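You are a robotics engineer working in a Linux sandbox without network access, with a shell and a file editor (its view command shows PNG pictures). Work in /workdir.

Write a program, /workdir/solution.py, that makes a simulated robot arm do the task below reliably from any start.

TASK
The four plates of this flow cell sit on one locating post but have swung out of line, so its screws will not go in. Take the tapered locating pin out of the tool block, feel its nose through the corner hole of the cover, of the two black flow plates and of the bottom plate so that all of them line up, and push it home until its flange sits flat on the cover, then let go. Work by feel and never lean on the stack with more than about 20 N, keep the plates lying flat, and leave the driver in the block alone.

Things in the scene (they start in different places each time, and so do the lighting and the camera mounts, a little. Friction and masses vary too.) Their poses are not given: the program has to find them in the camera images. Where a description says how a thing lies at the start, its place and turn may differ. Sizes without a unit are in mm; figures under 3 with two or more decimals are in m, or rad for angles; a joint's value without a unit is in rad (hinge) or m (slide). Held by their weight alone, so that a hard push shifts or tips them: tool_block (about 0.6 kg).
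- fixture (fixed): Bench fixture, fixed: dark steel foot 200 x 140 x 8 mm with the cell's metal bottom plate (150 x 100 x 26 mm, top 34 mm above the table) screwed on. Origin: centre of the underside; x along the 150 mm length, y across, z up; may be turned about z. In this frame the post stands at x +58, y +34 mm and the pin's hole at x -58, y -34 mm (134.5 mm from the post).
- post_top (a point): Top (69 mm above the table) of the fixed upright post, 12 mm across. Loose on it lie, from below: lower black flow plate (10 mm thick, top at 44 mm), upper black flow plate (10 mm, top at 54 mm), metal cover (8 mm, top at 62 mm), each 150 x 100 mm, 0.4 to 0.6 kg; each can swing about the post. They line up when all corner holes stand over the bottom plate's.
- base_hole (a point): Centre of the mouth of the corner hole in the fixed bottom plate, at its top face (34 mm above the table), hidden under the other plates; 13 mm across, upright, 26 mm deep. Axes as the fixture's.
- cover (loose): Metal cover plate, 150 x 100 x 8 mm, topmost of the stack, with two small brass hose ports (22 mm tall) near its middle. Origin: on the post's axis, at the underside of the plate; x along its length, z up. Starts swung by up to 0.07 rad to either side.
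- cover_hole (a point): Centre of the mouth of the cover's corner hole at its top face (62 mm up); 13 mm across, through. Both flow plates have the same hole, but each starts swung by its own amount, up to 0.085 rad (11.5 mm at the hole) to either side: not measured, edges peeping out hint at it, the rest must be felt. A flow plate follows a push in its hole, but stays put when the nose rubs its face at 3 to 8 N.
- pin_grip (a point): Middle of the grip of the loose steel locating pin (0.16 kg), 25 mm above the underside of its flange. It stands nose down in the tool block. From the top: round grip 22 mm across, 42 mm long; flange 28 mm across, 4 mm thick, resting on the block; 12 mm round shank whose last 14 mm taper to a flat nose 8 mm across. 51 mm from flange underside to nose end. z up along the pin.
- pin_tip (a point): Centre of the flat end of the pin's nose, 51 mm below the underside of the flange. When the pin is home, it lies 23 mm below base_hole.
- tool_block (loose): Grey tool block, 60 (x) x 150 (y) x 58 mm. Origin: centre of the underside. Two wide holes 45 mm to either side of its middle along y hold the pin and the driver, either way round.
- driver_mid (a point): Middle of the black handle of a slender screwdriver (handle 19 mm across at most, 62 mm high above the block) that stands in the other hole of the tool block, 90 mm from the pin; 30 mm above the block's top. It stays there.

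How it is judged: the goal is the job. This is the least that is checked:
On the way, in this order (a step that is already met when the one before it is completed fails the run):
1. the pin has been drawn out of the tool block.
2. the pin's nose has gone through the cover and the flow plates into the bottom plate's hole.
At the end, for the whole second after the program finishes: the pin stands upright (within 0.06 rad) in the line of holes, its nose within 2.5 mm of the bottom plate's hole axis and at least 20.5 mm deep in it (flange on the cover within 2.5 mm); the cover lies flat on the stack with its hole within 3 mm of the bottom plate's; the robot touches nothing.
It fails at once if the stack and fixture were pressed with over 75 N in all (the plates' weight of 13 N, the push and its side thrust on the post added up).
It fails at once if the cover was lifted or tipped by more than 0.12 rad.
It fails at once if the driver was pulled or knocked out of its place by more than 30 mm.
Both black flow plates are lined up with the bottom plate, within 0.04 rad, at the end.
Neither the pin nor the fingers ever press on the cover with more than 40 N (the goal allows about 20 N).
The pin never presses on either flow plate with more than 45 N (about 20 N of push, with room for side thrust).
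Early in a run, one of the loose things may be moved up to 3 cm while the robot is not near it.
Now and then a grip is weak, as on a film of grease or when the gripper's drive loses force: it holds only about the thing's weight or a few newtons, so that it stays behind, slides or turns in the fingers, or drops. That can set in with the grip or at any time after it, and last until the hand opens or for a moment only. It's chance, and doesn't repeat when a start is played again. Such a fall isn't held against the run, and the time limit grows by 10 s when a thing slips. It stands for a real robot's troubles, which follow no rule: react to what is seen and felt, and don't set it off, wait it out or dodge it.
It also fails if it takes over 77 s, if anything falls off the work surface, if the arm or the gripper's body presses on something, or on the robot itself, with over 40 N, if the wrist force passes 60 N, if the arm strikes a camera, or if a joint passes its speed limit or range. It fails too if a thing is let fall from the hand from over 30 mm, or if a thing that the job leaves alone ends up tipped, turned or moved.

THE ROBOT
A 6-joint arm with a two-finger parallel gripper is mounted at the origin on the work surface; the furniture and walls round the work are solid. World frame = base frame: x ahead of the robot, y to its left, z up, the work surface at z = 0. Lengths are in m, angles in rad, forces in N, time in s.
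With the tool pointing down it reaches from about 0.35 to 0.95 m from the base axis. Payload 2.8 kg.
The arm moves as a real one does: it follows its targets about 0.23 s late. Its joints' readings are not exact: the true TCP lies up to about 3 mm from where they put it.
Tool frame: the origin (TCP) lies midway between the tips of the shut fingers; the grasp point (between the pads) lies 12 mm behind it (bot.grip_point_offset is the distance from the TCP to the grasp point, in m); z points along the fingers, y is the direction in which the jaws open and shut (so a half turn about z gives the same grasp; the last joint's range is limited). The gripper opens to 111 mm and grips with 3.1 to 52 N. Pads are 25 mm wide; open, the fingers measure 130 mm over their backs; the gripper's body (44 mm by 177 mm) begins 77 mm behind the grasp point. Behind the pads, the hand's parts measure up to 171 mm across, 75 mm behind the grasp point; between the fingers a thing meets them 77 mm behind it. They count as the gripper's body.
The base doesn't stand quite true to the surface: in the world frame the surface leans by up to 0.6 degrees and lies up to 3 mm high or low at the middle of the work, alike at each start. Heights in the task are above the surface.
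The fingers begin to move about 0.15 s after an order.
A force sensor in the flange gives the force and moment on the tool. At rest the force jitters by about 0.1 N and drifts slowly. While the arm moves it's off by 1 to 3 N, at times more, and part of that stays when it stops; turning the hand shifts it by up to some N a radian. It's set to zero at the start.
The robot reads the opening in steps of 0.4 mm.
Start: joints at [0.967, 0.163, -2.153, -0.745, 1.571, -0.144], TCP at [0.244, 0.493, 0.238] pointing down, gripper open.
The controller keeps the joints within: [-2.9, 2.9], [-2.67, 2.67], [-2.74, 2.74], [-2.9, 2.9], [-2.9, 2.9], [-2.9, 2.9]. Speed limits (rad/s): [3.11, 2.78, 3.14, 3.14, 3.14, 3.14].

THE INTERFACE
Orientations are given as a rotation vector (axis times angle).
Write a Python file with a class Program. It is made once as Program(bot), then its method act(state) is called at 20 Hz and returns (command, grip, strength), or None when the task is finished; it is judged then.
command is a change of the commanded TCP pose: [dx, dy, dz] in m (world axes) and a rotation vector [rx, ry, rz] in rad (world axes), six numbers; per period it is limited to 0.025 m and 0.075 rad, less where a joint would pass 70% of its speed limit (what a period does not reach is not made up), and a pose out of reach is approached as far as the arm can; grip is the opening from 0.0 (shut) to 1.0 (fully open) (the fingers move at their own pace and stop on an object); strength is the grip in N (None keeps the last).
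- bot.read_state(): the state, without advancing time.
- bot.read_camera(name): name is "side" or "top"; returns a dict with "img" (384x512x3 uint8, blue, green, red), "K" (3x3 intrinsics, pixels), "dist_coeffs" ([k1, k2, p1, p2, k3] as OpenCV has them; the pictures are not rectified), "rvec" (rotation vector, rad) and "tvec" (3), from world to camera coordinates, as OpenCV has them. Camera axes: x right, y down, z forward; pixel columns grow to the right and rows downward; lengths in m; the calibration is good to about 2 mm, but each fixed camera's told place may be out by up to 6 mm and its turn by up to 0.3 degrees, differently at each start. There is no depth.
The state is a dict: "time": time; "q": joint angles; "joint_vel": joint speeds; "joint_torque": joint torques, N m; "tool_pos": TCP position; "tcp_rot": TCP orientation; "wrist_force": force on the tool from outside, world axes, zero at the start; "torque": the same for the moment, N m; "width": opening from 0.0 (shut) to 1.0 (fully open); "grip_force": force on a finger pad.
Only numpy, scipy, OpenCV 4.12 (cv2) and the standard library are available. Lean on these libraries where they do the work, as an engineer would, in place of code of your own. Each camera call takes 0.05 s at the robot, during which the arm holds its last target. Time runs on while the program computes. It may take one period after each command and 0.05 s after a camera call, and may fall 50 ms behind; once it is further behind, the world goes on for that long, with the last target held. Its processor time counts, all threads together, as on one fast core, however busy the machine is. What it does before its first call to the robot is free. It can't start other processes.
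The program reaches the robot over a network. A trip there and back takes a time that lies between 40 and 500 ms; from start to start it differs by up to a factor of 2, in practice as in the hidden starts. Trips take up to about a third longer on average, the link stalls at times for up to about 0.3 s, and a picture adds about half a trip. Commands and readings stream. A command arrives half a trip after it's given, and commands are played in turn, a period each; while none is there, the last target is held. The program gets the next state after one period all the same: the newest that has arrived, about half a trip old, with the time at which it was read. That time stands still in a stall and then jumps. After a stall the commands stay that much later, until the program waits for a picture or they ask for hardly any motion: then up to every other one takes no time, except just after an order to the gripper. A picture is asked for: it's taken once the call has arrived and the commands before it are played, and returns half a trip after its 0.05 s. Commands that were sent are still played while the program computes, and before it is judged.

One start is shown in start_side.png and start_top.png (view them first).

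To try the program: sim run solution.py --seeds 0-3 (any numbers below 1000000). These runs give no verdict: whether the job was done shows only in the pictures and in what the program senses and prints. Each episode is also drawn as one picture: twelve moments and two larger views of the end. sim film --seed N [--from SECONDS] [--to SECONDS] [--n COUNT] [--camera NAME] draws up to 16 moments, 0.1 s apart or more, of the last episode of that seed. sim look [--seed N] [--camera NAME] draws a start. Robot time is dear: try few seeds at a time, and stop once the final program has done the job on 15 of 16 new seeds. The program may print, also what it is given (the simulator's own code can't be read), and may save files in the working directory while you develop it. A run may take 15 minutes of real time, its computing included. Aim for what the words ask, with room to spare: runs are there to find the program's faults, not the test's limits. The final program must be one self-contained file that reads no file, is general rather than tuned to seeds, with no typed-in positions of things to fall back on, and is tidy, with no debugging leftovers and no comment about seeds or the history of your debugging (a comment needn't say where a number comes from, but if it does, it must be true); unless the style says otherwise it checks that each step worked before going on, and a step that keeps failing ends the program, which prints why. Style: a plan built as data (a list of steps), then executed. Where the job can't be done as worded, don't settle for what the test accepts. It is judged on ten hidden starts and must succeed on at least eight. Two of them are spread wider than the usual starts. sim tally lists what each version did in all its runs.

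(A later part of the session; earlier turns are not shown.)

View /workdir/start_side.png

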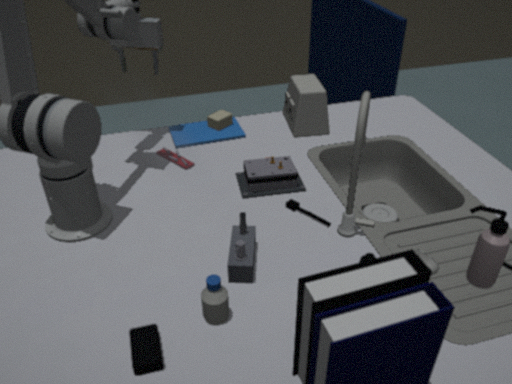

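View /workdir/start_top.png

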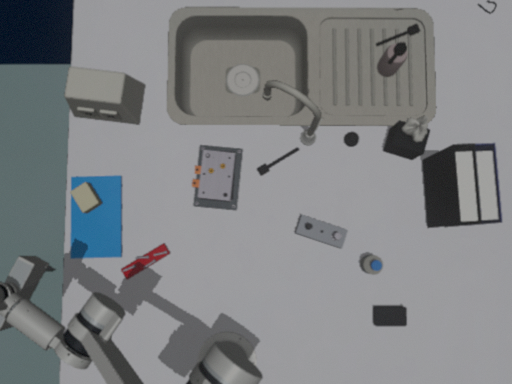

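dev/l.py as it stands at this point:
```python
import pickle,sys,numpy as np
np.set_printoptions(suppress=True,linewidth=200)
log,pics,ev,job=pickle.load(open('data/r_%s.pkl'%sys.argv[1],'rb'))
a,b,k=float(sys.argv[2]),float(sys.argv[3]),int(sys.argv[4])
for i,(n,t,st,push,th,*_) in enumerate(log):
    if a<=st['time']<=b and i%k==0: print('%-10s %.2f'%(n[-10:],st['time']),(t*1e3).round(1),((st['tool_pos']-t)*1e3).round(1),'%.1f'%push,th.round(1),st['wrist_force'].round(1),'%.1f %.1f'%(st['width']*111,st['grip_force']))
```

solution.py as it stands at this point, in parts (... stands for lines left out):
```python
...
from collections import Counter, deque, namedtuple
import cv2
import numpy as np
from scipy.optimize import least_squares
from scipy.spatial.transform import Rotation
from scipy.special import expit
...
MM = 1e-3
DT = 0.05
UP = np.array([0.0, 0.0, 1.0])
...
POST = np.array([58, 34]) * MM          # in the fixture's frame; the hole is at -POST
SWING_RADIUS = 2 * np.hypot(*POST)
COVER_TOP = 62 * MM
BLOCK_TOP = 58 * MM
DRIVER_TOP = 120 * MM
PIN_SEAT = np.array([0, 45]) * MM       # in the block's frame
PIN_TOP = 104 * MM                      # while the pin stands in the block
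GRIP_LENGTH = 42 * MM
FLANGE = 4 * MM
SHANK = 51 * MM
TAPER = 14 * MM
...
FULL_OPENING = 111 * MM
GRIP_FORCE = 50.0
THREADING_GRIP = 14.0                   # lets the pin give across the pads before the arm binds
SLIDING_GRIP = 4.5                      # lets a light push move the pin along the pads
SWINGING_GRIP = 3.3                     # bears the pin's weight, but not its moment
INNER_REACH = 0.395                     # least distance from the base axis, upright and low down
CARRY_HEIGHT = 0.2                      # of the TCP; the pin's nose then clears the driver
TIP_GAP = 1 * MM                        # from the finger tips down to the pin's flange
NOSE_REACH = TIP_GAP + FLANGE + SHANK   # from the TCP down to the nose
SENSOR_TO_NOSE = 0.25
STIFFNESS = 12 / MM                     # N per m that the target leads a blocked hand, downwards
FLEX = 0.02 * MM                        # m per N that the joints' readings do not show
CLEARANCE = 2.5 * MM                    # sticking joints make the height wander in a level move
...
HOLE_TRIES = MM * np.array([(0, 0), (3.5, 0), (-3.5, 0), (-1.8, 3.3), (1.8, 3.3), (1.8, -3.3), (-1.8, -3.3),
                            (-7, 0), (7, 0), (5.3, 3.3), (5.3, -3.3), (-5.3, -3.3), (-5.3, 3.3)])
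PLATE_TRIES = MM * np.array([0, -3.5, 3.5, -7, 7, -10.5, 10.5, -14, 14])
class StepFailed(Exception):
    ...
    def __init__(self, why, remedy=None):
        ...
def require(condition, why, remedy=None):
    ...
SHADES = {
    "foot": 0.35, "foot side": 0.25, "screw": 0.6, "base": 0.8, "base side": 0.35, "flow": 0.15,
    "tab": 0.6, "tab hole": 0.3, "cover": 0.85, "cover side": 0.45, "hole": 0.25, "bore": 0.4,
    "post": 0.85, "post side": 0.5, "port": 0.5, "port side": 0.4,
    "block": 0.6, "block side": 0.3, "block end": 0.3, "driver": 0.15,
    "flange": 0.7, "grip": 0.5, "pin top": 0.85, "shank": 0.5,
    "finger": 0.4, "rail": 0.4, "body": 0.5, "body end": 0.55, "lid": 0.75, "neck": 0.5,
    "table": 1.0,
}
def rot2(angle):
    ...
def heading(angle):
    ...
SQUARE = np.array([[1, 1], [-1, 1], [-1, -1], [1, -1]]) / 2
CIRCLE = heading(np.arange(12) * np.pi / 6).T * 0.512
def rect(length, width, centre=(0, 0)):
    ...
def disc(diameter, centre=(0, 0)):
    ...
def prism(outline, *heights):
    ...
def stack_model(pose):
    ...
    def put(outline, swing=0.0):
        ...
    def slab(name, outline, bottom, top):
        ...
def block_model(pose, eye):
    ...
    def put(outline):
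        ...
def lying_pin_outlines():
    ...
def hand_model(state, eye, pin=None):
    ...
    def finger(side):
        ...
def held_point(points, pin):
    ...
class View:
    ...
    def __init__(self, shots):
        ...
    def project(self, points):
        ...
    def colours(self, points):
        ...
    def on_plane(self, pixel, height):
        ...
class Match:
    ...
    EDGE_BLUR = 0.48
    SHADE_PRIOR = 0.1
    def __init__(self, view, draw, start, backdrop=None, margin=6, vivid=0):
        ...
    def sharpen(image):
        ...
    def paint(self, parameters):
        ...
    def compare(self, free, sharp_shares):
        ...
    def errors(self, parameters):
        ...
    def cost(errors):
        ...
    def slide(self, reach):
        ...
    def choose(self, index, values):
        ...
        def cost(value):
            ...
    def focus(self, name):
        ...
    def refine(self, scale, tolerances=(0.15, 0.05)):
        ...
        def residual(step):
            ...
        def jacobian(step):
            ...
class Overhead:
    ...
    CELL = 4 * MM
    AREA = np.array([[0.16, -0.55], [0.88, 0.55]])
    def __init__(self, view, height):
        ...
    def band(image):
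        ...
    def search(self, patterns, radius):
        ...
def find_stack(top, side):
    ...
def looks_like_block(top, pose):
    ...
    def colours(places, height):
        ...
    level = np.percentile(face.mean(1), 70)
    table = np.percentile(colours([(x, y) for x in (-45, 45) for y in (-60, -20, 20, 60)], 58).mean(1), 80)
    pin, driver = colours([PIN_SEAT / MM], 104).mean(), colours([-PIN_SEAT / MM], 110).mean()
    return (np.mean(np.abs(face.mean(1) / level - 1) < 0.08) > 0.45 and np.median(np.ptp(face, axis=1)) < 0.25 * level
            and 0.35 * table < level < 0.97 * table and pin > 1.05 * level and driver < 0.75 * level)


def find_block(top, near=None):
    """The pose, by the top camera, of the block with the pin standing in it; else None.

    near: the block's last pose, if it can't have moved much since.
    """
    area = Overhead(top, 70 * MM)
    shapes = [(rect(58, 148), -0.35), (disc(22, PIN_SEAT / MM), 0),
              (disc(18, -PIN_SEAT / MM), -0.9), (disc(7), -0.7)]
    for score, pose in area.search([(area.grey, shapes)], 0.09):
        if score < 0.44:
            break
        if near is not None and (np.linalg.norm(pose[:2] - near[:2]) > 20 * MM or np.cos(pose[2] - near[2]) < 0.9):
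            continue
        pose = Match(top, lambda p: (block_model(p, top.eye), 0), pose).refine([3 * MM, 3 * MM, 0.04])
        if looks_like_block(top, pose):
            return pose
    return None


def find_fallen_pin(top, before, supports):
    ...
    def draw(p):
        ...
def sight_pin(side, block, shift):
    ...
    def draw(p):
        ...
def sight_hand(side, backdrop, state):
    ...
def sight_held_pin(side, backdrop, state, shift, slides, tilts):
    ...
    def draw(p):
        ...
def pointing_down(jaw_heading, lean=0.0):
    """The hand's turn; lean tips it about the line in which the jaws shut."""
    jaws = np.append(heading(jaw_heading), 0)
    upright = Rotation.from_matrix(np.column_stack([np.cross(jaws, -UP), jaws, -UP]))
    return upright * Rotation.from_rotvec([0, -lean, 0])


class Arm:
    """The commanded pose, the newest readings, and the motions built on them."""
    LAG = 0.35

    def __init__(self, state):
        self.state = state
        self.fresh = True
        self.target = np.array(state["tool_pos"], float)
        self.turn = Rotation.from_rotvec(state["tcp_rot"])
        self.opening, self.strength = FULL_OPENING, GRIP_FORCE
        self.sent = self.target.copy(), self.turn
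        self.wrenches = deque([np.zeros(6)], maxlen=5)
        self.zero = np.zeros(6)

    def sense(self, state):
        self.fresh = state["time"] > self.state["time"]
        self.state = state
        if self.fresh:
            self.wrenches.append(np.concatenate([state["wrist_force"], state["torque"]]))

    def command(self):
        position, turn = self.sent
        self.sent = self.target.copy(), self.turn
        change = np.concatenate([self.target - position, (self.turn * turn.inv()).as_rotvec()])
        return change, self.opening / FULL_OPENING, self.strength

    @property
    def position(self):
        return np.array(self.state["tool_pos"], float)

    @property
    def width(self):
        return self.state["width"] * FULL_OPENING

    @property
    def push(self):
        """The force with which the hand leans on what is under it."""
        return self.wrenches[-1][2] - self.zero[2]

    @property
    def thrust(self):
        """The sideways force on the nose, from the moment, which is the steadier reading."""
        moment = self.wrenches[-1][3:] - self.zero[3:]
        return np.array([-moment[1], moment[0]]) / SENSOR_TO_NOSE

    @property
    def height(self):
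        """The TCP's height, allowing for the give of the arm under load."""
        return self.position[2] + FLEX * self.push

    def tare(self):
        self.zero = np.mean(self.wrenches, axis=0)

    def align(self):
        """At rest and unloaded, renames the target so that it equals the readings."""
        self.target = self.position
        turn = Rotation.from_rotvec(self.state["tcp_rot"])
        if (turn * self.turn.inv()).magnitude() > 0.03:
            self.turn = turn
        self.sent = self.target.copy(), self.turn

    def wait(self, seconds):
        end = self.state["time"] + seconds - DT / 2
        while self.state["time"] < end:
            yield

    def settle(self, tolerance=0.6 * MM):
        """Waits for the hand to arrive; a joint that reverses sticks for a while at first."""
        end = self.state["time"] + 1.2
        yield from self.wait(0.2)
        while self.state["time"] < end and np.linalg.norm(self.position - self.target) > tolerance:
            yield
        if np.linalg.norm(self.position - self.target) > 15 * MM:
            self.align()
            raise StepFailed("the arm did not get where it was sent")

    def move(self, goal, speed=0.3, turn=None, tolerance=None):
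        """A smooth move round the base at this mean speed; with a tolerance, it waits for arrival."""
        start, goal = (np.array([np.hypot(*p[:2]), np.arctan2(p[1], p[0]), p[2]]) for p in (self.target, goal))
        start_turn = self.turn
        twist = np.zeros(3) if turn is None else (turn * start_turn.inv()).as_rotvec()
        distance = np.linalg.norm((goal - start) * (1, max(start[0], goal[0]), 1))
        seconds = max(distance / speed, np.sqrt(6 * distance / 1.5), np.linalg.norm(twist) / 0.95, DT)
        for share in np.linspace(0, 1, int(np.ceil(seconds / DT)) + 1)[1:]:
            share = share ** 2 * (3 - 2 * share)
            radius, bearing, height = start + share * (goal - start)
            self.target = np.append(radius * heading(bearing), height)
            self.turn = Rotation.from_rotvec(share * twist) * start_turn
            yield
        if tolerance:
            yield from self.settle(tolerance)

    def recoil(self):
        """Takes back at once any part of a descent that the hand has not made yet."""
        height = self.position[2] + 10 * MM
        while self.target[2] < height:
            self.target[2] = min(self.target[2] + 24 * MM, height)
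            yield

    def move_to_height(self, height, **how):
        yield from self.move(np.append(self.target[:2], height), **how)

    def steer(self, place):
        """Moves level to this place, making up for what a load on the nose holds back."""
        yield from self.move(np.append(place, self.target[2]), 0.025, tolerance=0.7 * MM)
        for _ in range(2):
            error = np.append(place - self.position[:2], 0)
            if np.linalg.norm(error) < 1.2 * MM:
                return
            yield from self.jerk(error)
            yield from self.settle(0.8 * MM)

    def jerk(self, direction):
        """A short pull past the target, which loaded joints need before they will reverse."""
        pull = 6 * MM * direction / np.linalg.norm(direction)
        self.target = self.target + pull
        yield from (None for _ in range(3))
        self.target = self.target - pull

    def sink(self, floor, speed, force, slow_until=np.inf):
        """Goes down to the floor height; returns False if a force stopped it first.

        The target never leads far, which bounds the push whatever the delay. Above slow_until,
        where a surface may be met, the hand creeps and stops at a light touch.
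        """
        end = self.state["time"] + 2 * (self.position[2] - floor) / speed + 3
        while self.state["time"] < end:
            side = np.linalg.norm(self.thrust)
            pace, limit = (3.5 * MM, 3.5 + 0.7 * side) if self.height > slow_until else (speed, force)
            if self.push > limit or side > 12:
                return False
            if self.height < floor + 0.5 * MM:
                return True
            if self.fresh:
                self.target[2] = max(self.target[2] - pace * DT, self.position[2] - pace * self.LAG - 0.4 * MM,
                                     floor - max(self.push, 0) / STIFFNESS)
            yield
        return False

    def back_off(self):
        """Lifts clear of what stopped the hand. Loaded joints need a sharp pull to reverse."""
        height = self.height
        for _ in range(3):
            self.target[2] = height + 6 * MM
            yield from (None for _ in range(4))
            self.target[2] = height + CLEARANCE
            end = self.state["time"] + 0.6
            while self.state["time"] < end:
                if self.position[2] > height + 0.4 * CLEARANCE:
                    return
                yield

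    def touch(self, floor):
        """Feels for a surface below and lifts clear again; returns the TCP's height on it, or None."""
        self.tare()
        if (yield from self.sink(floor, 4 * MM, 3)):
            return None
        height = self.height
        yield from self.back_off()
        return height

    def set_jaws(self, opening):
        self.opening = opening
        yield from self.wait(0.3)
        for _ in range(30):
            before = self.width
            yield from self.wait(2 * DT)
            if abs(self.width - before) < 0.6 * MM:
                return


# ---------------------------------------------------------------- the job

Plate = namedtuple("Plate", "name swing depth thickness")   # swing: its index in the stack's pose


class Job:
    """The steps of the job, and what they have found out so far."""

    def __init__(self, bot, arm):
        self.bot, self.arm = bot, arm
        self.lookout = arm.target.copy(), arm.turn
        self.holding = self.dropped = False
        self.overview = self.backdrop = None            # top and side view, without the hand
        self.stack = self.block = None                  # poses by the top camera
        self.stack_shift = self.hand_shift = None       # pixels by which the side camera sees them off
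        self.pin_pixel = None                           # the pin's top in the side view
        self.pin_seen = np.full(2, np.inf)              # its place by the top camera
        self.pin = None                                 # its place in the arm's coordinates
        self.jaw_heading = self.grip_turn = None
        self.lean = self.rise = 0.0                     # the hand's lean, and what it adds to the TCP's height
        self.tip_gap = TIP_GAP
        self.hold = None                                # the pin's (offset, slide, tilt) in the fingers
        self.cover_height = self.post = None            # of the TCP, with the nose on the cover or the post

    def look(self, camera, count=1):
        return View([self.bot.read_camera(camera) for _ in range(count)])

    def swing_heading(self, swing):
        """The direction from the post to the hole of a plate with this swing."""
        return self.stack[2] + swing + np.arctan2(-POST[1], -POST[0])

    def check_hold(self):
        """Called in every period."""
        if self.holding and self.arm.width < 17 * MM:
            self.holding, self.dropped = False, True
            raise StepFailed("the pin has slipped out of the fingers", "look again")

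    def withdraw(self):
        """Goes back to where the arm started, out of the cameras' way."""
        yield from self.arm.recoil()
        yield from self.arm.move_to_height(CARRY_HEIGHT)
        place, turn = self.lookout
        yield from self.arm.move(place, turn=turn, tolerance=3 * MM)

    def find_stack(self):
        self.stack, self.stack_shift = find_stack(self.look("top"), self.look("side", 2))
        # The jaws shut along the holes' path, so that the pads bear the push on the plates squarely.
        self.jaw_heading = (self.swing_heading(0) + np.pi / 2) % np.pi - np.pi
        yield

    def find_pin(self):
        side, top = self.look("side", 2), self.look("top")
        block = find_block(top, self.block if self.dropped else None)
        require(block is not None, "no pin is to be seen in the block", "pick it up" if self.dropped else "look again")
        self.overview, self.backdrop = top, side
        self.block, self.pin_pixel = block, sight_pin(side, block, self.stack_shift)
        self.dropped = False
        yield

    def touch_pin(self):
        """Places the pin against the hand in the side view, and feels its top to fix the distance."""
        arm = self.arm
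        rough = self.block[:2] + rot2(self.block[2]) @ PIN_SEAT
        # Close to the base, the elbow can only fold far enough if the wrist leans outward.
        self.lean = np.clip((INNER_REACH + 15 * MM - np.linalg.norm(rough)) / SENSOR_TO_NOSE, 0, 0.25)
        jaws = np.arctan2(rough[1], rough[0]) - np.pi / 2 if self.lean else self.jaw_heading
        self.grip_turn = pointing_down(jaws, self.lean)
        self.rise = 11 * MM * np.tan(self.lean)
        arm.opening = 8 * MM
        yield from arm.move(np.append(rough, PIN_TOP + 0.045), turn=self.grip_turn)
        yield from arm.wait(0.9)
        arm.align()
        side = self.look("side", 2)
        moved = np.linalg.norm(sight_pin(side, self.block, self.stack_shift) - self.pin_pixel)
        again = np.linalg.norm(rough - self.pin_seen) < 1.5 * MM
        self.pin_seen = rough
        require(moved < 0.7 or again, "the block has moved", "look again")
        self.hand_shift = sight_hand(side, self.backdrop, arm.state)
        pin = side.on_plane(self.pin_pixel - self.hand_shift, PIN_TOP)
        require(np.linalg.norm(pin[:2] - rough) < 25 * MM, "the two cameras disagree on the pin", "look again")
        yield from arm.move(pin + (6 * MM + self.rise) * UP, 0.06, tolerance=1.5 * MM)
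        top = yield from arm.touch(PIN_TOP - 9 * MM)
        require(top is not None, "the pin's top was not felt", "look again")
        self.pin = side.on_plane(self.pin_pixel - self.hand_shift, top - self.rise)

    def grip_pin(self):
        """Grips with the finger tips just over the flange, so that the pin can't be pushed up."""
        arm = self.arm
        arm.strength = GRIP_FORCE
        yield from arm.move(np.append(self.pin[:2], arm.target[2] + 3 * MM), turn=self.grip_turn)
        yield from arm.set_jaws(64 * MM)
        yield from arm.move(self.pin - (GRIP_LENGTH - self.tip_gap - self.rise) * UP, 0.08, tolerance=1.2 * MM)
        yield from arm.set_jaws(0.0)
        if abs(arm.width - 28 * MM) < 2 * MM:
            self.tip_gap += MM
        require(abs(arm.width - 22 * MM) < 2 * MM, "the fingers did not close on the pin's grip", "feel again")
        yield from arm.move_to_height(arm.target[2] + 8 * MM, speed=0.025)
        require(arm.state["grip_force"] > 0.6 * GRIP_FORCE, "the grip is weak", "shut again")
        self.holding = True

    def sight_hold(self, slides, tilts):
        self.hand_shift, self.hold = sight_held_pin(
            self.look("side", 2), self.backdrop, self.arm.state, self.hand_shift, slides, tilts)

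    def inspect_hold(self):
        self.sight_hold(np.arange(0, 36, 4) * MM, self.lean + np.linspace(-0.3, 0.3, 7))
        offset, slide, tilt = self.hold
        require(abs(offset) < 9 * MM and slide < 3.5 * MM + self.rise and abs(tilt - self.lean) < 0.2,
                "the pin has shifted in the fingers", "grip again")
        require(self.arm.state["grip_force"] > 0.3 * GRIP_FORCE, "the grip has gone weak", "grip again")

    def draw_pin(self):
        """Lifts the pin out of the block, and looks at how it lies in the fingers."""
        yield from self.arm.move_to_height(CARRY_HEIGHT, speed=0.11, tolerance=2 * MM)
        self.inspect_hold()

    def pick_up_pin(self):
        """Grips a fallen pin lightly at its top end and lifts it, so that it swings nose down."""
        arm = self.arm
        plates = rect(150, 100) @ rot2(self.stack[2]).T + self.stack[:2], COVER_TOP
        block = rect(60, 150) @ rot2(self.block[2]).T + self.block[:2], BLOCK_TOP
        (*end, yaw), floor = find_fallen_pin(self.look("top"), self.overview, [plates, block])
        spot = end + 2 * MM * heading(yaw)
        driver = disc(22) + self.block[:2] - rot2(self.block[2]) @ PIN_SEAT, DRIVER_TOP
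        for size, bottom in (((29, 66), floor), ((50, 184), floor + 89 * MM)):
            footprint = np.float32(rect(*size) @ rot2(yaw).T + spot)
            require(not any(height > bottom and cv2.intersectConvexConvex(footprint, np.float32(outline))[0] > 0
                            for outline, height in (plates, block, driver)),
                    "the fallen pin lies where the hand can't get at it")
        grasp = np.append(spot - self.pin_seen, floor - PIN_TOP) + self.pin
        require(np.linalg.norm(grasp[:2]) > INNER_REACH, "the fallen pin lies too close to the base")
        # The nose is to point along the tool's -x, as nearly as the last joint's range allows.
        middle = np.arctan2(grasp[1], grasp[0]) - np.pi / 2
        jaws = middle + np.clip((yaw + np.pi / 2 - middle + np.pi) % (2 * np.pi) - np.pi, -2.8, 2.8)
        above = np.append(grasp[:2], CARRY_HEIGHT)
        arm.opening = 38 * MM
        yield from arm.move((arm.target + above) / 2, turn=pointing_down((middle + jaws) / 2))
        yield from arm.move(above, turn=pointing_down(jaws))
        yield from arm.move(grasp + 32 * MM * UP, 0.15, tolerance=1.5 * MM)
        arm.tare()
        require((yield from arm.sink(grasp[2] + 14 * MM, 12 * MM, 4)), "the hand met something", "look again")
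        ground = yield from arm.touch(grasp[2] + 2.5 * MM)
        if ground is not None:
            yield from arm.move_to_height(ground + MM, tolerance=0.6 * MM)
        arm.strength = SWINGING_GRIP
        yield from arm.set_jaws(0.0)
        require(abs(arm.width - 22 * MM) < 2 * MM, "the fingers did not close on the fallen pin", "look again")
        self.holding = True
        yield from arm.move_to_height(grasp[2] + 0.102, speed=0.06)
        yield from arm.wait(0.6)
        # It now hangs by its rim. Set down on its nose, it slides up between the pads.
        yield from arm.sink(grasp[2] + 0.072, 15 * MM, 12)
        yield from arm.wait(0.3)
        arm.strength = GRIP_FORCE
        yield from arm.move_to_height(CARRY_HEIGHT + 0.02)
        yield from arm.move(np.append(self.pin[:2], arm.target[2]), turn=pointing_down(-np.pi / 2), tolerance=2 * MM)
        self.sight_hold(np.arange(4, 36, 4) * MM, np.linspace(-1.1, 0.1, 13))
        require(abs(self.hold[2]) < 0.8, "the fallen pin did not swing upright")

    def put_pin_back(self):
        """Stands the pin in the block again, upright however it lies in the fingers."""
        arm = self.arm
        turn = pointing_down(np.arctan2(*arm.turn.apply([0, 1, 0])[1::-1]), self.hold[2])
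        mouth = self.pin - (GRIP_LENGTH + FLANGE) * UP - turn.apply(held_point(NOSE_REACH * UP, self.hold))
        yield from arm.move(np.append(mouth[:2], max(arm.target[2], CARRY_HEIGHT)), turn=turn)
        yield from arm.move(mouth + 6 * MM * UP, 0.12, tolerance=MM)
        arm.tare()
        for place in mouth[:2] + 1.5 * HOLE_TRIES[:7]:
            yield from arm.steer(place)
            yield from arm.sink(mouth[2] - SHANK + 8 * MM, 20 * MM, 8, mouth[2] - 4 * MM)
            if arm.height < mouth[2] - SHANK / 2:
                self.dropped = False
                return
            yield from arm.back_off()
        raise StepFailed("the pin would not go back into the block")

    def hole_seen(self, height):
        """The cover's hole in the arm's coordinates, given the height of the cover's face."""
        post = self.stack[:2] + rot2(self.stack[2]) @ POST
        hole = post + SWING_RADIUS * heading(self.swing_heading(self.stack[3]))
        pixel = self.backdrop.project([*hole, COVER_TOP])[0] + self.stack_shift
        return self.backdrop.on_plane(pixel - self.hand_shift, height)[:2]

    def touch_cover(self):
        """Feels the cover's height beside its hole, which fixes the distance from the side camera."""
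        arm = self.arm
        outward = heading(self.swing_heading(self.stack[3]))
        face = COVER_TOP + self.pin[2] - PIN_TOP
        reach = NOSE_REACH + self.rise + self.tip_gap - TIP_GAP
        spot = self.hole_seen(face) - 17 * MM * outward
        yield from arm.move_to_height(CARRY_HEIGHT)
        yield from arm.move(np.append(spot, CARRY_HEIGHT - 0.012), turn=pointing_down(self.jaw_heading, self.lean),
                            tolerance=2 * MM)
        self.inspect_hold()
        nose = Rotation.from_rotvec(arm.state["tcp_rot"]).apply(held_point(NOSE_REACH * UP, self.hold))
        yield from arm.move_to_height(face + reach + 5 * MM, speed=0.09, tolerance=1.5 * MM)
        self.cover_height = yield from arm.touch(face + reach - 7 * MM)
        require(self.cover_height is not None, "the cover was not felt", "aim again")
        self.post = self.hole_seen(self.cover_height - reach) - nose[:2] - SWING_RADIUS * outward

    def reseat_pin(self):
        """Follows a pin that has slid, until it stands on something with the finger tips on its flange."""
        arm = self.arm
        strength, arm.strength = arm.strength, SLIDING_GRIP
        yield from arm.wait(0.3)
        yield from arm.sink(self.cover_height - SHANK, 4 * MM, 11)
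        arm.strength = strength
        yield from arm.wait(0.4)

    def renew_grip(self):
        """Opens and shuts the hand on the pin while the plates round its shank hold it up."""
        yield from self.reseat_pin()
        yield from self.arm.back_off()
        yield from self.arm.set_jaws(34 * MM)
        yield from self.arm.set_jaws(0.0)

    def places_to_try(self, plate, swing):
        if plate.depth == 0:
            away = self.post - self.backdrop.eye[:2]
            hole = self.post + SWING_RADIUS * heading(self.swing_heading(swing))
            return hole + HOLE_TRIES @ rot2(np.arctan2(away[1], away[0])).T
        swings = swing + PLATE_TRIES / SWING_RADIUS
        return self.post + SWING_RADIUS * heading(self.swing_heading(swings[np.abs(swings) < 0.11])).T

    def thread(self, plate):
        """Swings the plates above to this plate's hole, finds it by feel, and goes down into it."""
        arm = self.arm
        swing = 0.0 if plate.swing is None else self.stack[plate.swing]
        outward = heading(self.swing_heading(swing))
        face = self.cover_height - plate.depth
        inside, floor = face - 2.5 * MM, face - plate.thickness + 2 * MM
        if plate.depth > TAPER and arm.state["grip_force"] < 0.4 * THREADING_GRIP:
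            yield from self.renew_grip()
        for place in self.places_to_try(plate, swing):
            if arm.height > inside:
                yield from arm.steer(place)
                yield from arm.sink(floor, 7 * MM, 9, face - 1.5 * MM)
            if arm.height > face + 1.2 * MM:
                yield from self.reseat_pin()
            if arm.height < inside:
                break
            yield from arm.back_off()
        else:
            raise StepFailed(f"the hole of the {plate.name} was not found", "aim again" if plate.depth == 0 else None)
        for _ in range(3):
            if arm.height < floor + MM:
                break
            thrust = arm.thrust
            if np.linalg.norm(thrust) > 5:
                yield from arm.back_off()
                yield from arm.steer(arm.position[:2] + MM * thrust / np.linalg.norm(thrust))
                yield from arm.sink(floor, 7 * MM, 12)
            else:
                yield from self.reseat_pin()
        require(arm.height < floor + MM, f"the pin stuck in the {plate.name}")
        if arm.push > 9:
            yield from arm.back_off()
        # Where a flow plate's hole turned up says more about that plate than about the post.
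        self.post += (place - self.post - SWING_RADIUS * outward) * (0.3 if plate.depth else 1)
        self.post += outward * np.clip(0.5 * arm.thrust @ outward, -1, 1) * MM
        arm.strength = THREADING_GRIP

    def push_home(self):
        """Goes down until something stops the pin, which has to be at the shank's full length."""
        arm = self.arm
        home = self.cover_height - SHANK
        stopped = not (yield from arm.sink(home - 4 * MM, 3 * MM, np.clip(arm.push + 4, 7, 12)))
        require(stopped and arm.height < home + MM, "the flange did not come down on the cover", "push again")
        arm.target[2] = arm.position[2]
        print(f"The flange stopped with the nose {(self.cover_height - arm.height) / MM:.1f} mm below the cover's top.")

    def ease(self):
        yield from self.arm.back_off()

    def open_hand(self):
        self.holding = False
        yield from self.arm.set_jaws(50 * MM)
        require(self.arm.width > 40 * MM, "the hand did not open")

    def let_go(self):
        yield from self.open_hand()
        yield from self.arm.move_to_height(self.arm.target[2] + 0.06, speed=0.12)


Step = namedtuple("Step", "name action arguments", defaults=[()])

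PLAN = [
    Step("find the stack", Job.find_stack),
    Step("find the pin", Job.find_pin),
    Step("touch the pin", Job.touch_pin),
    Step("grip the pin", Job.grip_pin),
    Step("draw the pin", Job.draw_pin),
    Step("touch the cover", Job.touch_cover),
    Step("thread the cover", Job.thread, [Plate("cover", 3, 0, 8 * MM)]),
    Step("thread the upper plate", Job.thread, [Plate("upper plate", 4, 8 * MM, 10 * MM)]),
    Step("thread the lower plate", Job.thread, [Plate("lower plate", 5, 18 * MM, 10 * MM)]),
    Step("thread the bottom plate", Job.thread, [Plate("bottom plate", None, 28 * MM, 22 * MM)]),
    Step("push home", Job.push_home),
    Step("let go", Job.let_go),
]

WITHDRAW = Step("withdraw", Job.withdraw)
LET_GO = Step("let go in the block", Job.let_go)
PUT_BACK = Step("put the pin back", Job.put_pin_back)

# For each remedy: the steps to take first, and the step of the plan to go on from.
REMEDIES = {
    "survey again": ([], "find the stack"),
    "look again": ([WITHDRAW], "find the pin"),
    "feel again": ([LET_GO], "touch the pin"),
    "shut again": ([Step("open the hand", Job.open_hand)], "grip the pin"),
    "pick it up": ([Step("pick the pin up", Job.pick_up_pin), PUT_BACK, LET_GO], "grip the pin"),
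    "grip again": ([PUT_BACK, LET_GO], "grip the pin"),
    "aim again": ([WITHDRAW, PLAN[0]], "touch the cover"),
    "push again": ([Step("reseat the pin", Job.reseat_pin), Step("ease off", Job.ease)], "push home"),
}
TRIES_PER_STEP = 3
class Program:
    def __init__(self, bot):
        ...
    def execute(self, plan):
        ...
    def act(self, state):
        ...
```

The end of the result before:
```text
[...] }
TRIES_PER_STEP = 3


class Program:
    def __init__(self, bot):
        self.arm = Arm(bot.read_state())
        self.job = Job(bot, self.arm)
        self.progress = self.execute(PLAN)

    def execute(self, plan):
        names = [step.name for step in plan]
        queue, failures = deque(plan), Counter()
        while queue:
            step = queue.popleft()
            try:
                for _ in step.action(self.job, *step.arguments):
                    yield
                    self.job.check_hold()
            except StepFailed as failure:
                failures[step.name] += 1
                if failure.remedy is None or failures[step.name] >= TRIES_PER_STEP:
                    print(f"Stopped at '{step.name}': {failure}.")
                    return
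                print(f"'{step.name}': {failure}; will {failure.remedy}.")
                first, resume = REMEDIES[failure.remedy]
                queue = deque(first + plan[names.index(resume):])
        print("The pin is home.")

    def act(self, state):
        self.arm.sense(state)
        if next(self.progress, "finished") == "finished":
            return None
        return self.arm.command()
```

```bash
cd /workdir && python3 - <<'E'
s=open('solution.py').read()
def rep(a,b):
    global s
    assert s.count(a)==1,a
    s=s.replace(a,b)
rep('"the fingers did not close on the fallen pin", "look again")','"the fingers did not close on the fallen pin", "let go and look")')
rep('''LET_GO = Step("let go in the block", Job.let_go)
''','''OPEN = Step("open the hand", Job.open_hand)
LET_GO = Step("let go in the block", Job.let_go)
''')
rep('''    "shut again": ([Step("open the hand", Job.open_hand)], "grip the pin"),
''','''    "shut again": ([OPEN], "grip the pin"),
''')
rep('''    "feel again":''','''    "let go and look": ([OPEN, WITHDRAW], "find the pin"),
    "feel again":''')
open('solution.py','w').write(s)
E
awk 'length>120{print FILENAME": "FNR": "length}' solution.py; sim run solution.py --seeds 100-103
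```

```text
seed 100: ran (40.74 s, 0.67 s of it while the program computed)
  peaks (forces smoothed over 0.04 s; joint_speed as a share of its limit): {'wrist_N': 14.48, 'joint_speed': 0.26}
  printed:
    The flange stopped with the nose 50.7 mm below the cover's top.
    The pin is home.
seed 101: ran (41.17 s, 0.31 s of it while the program computed)
  peaks (forces smoothed over 0.04 s; joint_speed as a share of its limit): {'wrist_N': 14.6, 'joint_speed': 0.26}
  printed:
    The flange stopped with the nose 50.8 mm below the cover's top.
    The pin is home.
seed 102: ran (40.03 s, 0.42 s of it while the program computed)
  peaks (forces smoothed over 0.04 s; joint_speed as a share of its limit): {'wrist_N': 11.01, 'joint_speed': 0.26}
  printed:
    The flange stopped with the nose 50.9 mm below the cover's top.
    The pin is home.
seed 103: ran (50.39 s, 0.43 s of it while the program computed)
  peaks (forces smoothed over 0.04 s; joint_speed as a share of its limit): {'wrist_N': 11.19, 'joint_speed': 0.26}
  printed:
    'grip the pin': the grip is weak; will shut again.
    The flange stopped with the nose 51.3 mm below the cover's top.
    The pin is home.
seed 100 drawn, picture: /workdir/pics/film_59_100.png
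seed 101 drawn, picture: /workdir/pics/film_59_101.png
seed 102 drawn, picture: /workdir/pics/film_59_102.png
seed 103 drawn, picture: /workdir/pics/film_59_103.png
4 run
```

View /workdir/pics/film_59_103.png

```bash
cd /workdir && sim run solution.py --seeds 104-109
```

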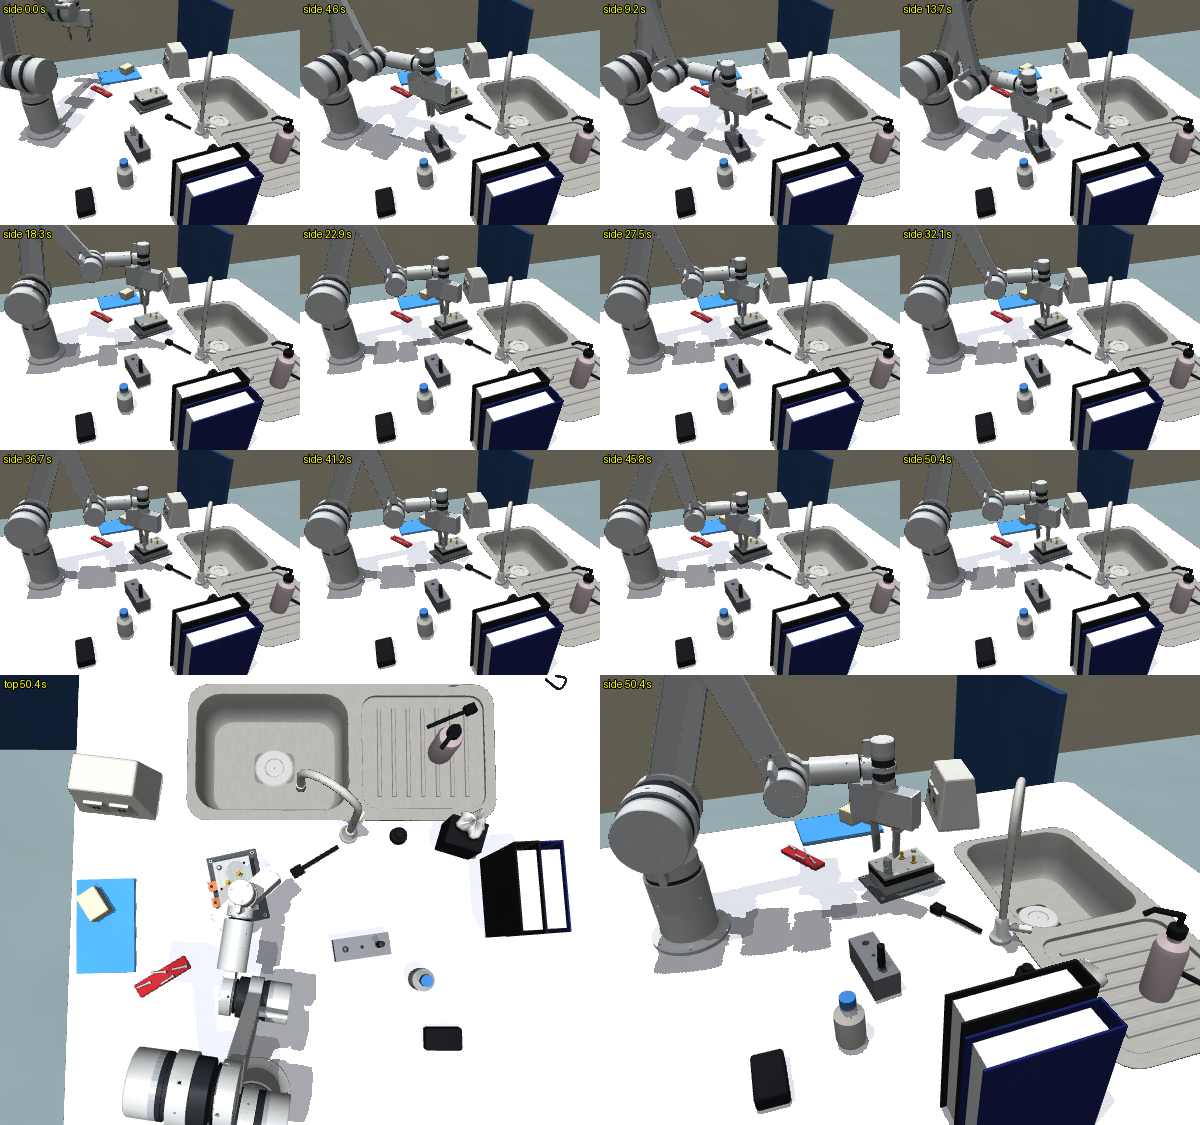

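```text
seed 104: ran (40.41 s, 0.51 s of it while the program computed)
  peaks (forces smoothed over 0.04 s; joint_speed as a share of its limit): {'wrist_N': 18.19, 'joint_speed': 0.26}
  printed:
    The flange stopped with the nose 50.3 mm below the cover's top.
    The pin is home.
seed 105: ran (45.68 s, 0.71 s of it while the program computed)
  peaks (forces smoothed over 0.04 s; joint_speed as a share of its limit): {'wrist_N': 13.37, 'joint_speed': 0.25}
  printed:
    The flange stopped with the nose 50.8 mm below the cover's top.
    The pin is home.
seed 106: ran (56.28 s, 0.41 s of it while the program computed)
  peaks (forces smoothed over 0.04 s; joint_speed as a share of its limit): {'wrist_N': 14.84, 'joint_speed': 0.26}
  printed:
    'draw the pin': the pin has shifted in the fingers; will grip again.
    The flange stopped with the nose 50.8 mm below the cover's top.
    The pin is home.
seed 107: ran (39.73 s, 0.42 s of it while the program computed)
  peaks (forces smoothed over 0.04 s; joint_speed as a share of its limit): {'wrist_N': 20.92, 'joint_speed': 0.27}
  printed:
    The flange stopped with the nose 50.8 mm below the cover's top.
    The pin is home.
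seed 108: ran (50.38 s, 0.62 s of it while the program computed)
  peaks (forces smoothed over 0.04 s; joint_speed as a share of its limit): {'wrist_N': 19.53, 'joint_speed': 0.25}
  printed:
    'touch the pin': the block has moved; will look again.
    The flange stopped with the nose 50.7 mm below the cover's top.
    The pin is home.
seed 109: ran (39.4 s, 0.53 s of it while the program computed)
  peaks (forces smoothed over 0.04 s; joint_speed as a share of its limit): {'wrist_N': 16.01, 'joint_speed': 0.23}
  printed:
    The flange stopped with the nose 50.8 mm below the cover's top.
    The pin is home.
seed 104 drawn, picture: /workdir/pics/film_65_104.png
seed 105 drawn, picture: /workdir/pics/film_65_105.png
seed 106 drawn, picture: /workdir/pics/film_65_106.png
seed 107 drawn, picture: /workdir/pics/film_65_107.png
seed 108 drawn, picture: /workdir/pics/film_65_108.png
seed 109 drawn, picture: /workdir/pics/film_65_109.png
6 run
```

```bash
cd /workdir && sim run solution.py --seeds 110-115; sim tally | tail -8
```

```text
seed 110: ran (42.81 s, 0.26 s of it while the program computed)
  peaks (forces smoothed over 0.04 s; joint_speed as a share of its limit): {'wrist_N': 13.43, 'joint_speed': 0.26}
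  printed:
    The flange stopped with the nose 50.9 mm below the cover's top.
    The pin is home.
seed 111: ran (40.75 s, 0.33 s of it while the program computed)
  peaks (forces smoothed over 0.04 s; joint_speed as a share of its limit): {'wrist_N': 16.12, 'joint_speed': 0.23}
  printed:
    The flange stopped with the nose 50.5 mm below the cover's top.
    The pin is home.
seed 112: ran (42.61 s, 0.61 s of it while the program computed)
  peaks (forces smoothed over 0.04 s; joint_speed as a share of its limit): {'wrist_N': 17.72, 'joint_speed': 0.26}
  printed:
    The flange stopped with the nose 50.4 mm below the cover's top.
    The pin is home.
seed 113: ran (40.33 s, 0.41 s of it while the program computed)
  peaks (forces smoothed over 0.04 s; joint_speed as a share of its limit): {'wrist_N': 13.16, 'joint_speed': 0.26}
  printed:
    The flange stopped with the nose 50.9 mm below the cover's top.
    The pin is home.
seed 114: ran (40.93 s, 0.47 s of it while the program computed)
  peaks (forces smoothed over 0.04 s; joint_speed as a share of its limit): {'wrist_N': 18.53, 'joint_speed': 0.23}
  printed:
    The flange stopped with the nose 50.8 mm below the cover's top.
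    The pin is home.
seed 115: ran (39.63 s, 0.69 s of it while the program computed)
  peaks (forces smoothed over 0.04 s; joint_speed as a share of its limit): {'wrist_N': 12.31, 'joint_speed': 0.27}
  printed:
    The flange stopped with the nose 50.8 mm below the cover's top.
    The pin is home.
seed 110 drawn, picture: /workdir/pics/film_71_110.png
seed 111 drawn, picture: /workdir/pics/film_71_111.png
seed 112 drawn, picture: /workdir/pics/film_71_112.png
seed 113 drawn, picture: /workdir/pics/film_71_113.png
seed 114 drawn, picture: /workdir/pics/film_71_114.png
seed 115 drawn, picture: /workdir/pics/film_71_115.png
6 run
version 7, dev/wrap.py: 4 runs, on seeds 2-5; peak wrist force 18 N, highest fall 0 mm, largest shift of a thing to be left alone 9 mm
version 8, dev/wrap.py: 6 runs, on seeds 2-7; peak wrist force 16 N, highest fall 0 mm, largest shift of a thing to be left alone 5 mm
version 9, dev/wrap.py: 8 runs, on seeds 8-15; peak wrist force 16 N, highest fall 1 mm, largest shift of a thing to be left alone 6 mm
version 10, dev/wrap.py: 4 runs, on seeds 2-5; peak wrist force 62 N, highest fall 97 mm, largest shift of a thing to be left alone 5 mm
version 11, dev/wrap.py: 1 runs, on seeds 5; peak wrist force 56 N, highest fall 97 mm, largest shift of a thing to be left alone 3 mm
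version 12, dev/wrap.py: 2 runs, on seeds 5,7; peak wrist force 21 N, highest fall 121 mm, largest shift of a thing to be left alone 3 mm
version 13, dev/wrap.py: 11 runs, on seeds 5,7,16-19; peak wrist force 24 N, highest fall 120 mm, largest shift of a thing to be left alone 6 mm
version 14, solution.py as it stands: 16 runs, on seeds 100-115; peak wrist force 21 N, highest fall 3 mm, largest shift of a thing to be left alone 6 mm
```

```bash
cd /workdir && python3 - <<'E'
import cv2,glob,numpy as np,pickle
out=[]
for s in range(100,116):
    im=cv2.imread(glob.glob('pics/film_*_%d.png'%s)[0])
    c=cv2.resize(im[820:1020,820:980],None,fx=1.9,fy=1.9,interpolation=cv2.INTER_CUBIC); cv2.putText(c,str(s),(4,18),0,.6,(0,0,255),2); out.append(c)
cv2.imwrite('pics/ends.png',np.vstack([np.hstack(out[i:i+4]) for i in range(0,16,4)]))
import solution as S
rows=[]
for i in ('1136fe63','c41d9374','a9c8cc80','dde9b7d1'):
    log,pics,ev,job=pickle.load(open('data/r_%s.pkl'%i,'rb'))
    tops=[S.View([p[3]]) for p in pics if p[0]=='top']
    b=[e[2] for e in ev if e[0]=='find_block'][0]
    r=[]
    for v in (tops[1],tops[2]):
        p=S.Match(v,lambda p:([m for m in S.block_model(p,v.eye) if m[0] not in('flange','grip','pin top')],0),b).refine([.003,.003,.04]); print(i,(p*1e3).round(1))
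        u=v.project([*b[:2],.06])[0].astype(int)
        r.append(cv2.resize(v.image[u[1]-25:u[1]+25,u[0]-36:u[0]+36],None,fx=4,fy=4,interpolation=cv2.INTER_CUBIC))
    rows.append(np.hstack(r+[128+2*(r[1]-r[0])]))
cv2.imwrite('pics/x.png',np.clip(np.vstack(rows),0,255).astype(np.uint8))
E
```

View /workdir/pics/ends.png

View /workdir/pics/x.png

```text
1136fe63 [ 461.6 -253.7 -616.4]
1136fe63 [ 460.4 -252.9 -592.7]
c41d9374 [  396.6  -288.3 -2829.9]
c41d9374 [  395.7  -287.5 -2839.5]
a9c8cc80 [ 466.8 -130.2  122.1]
a9c8cc80 [ 465.5 -129.9  141.6]
dde9b7d1 [  391.   -158.5 -2726.3]
dde9b7d1 [  389.4  -156.  -2743.6]
```

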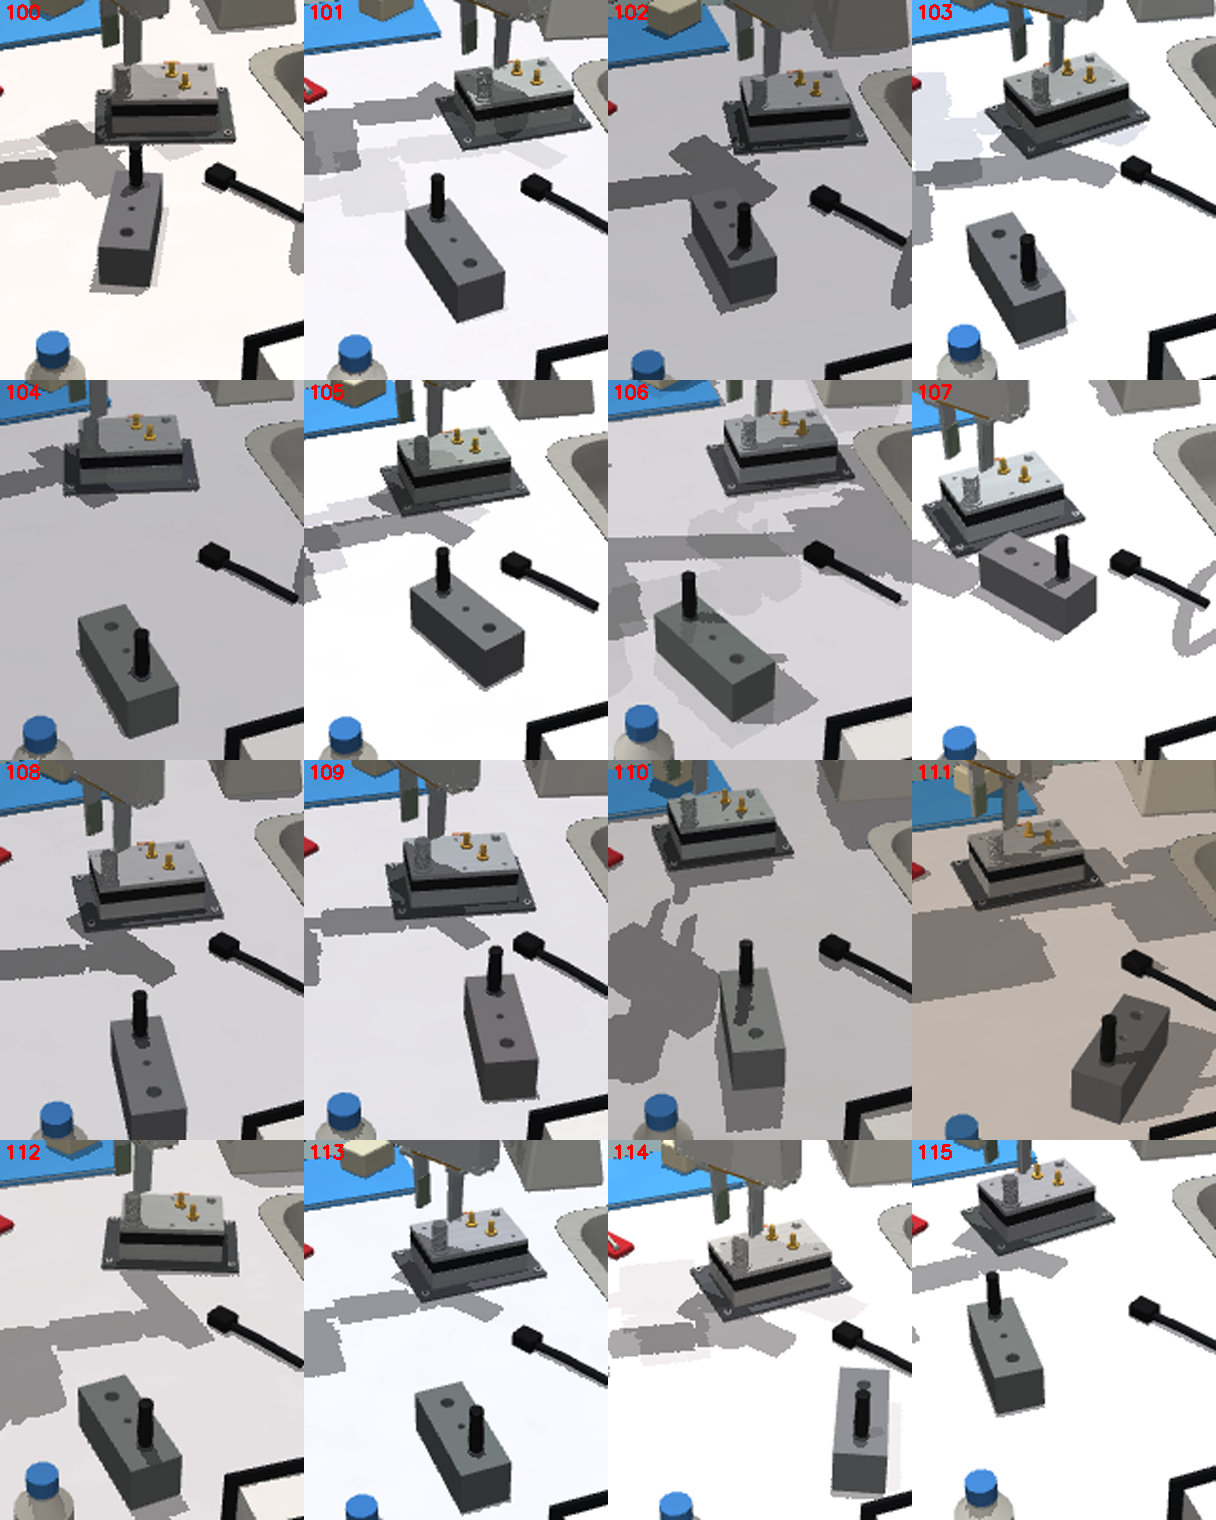

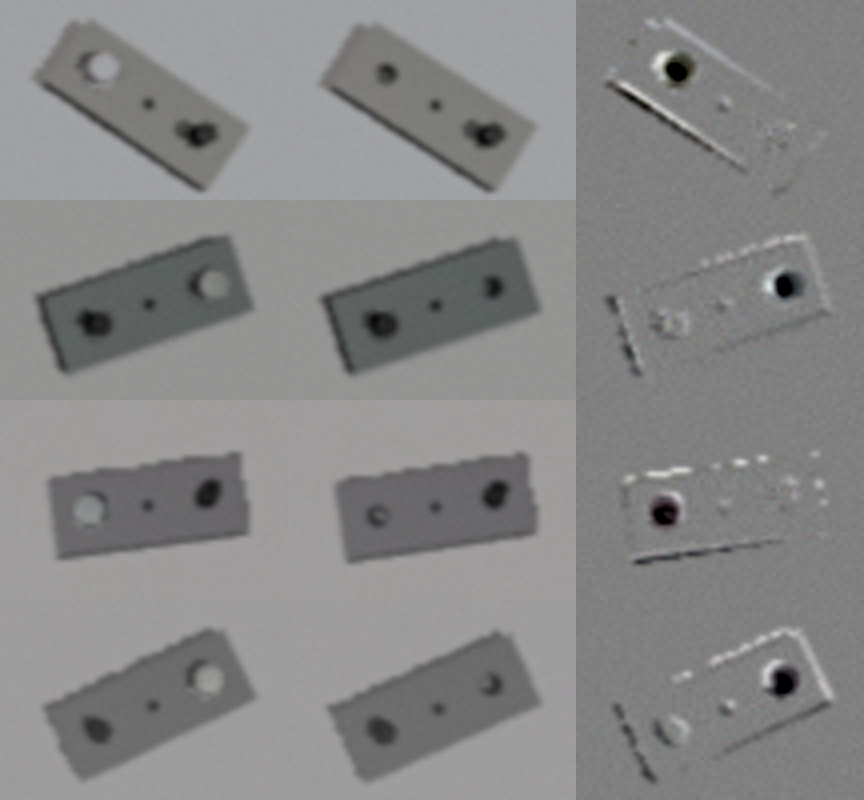

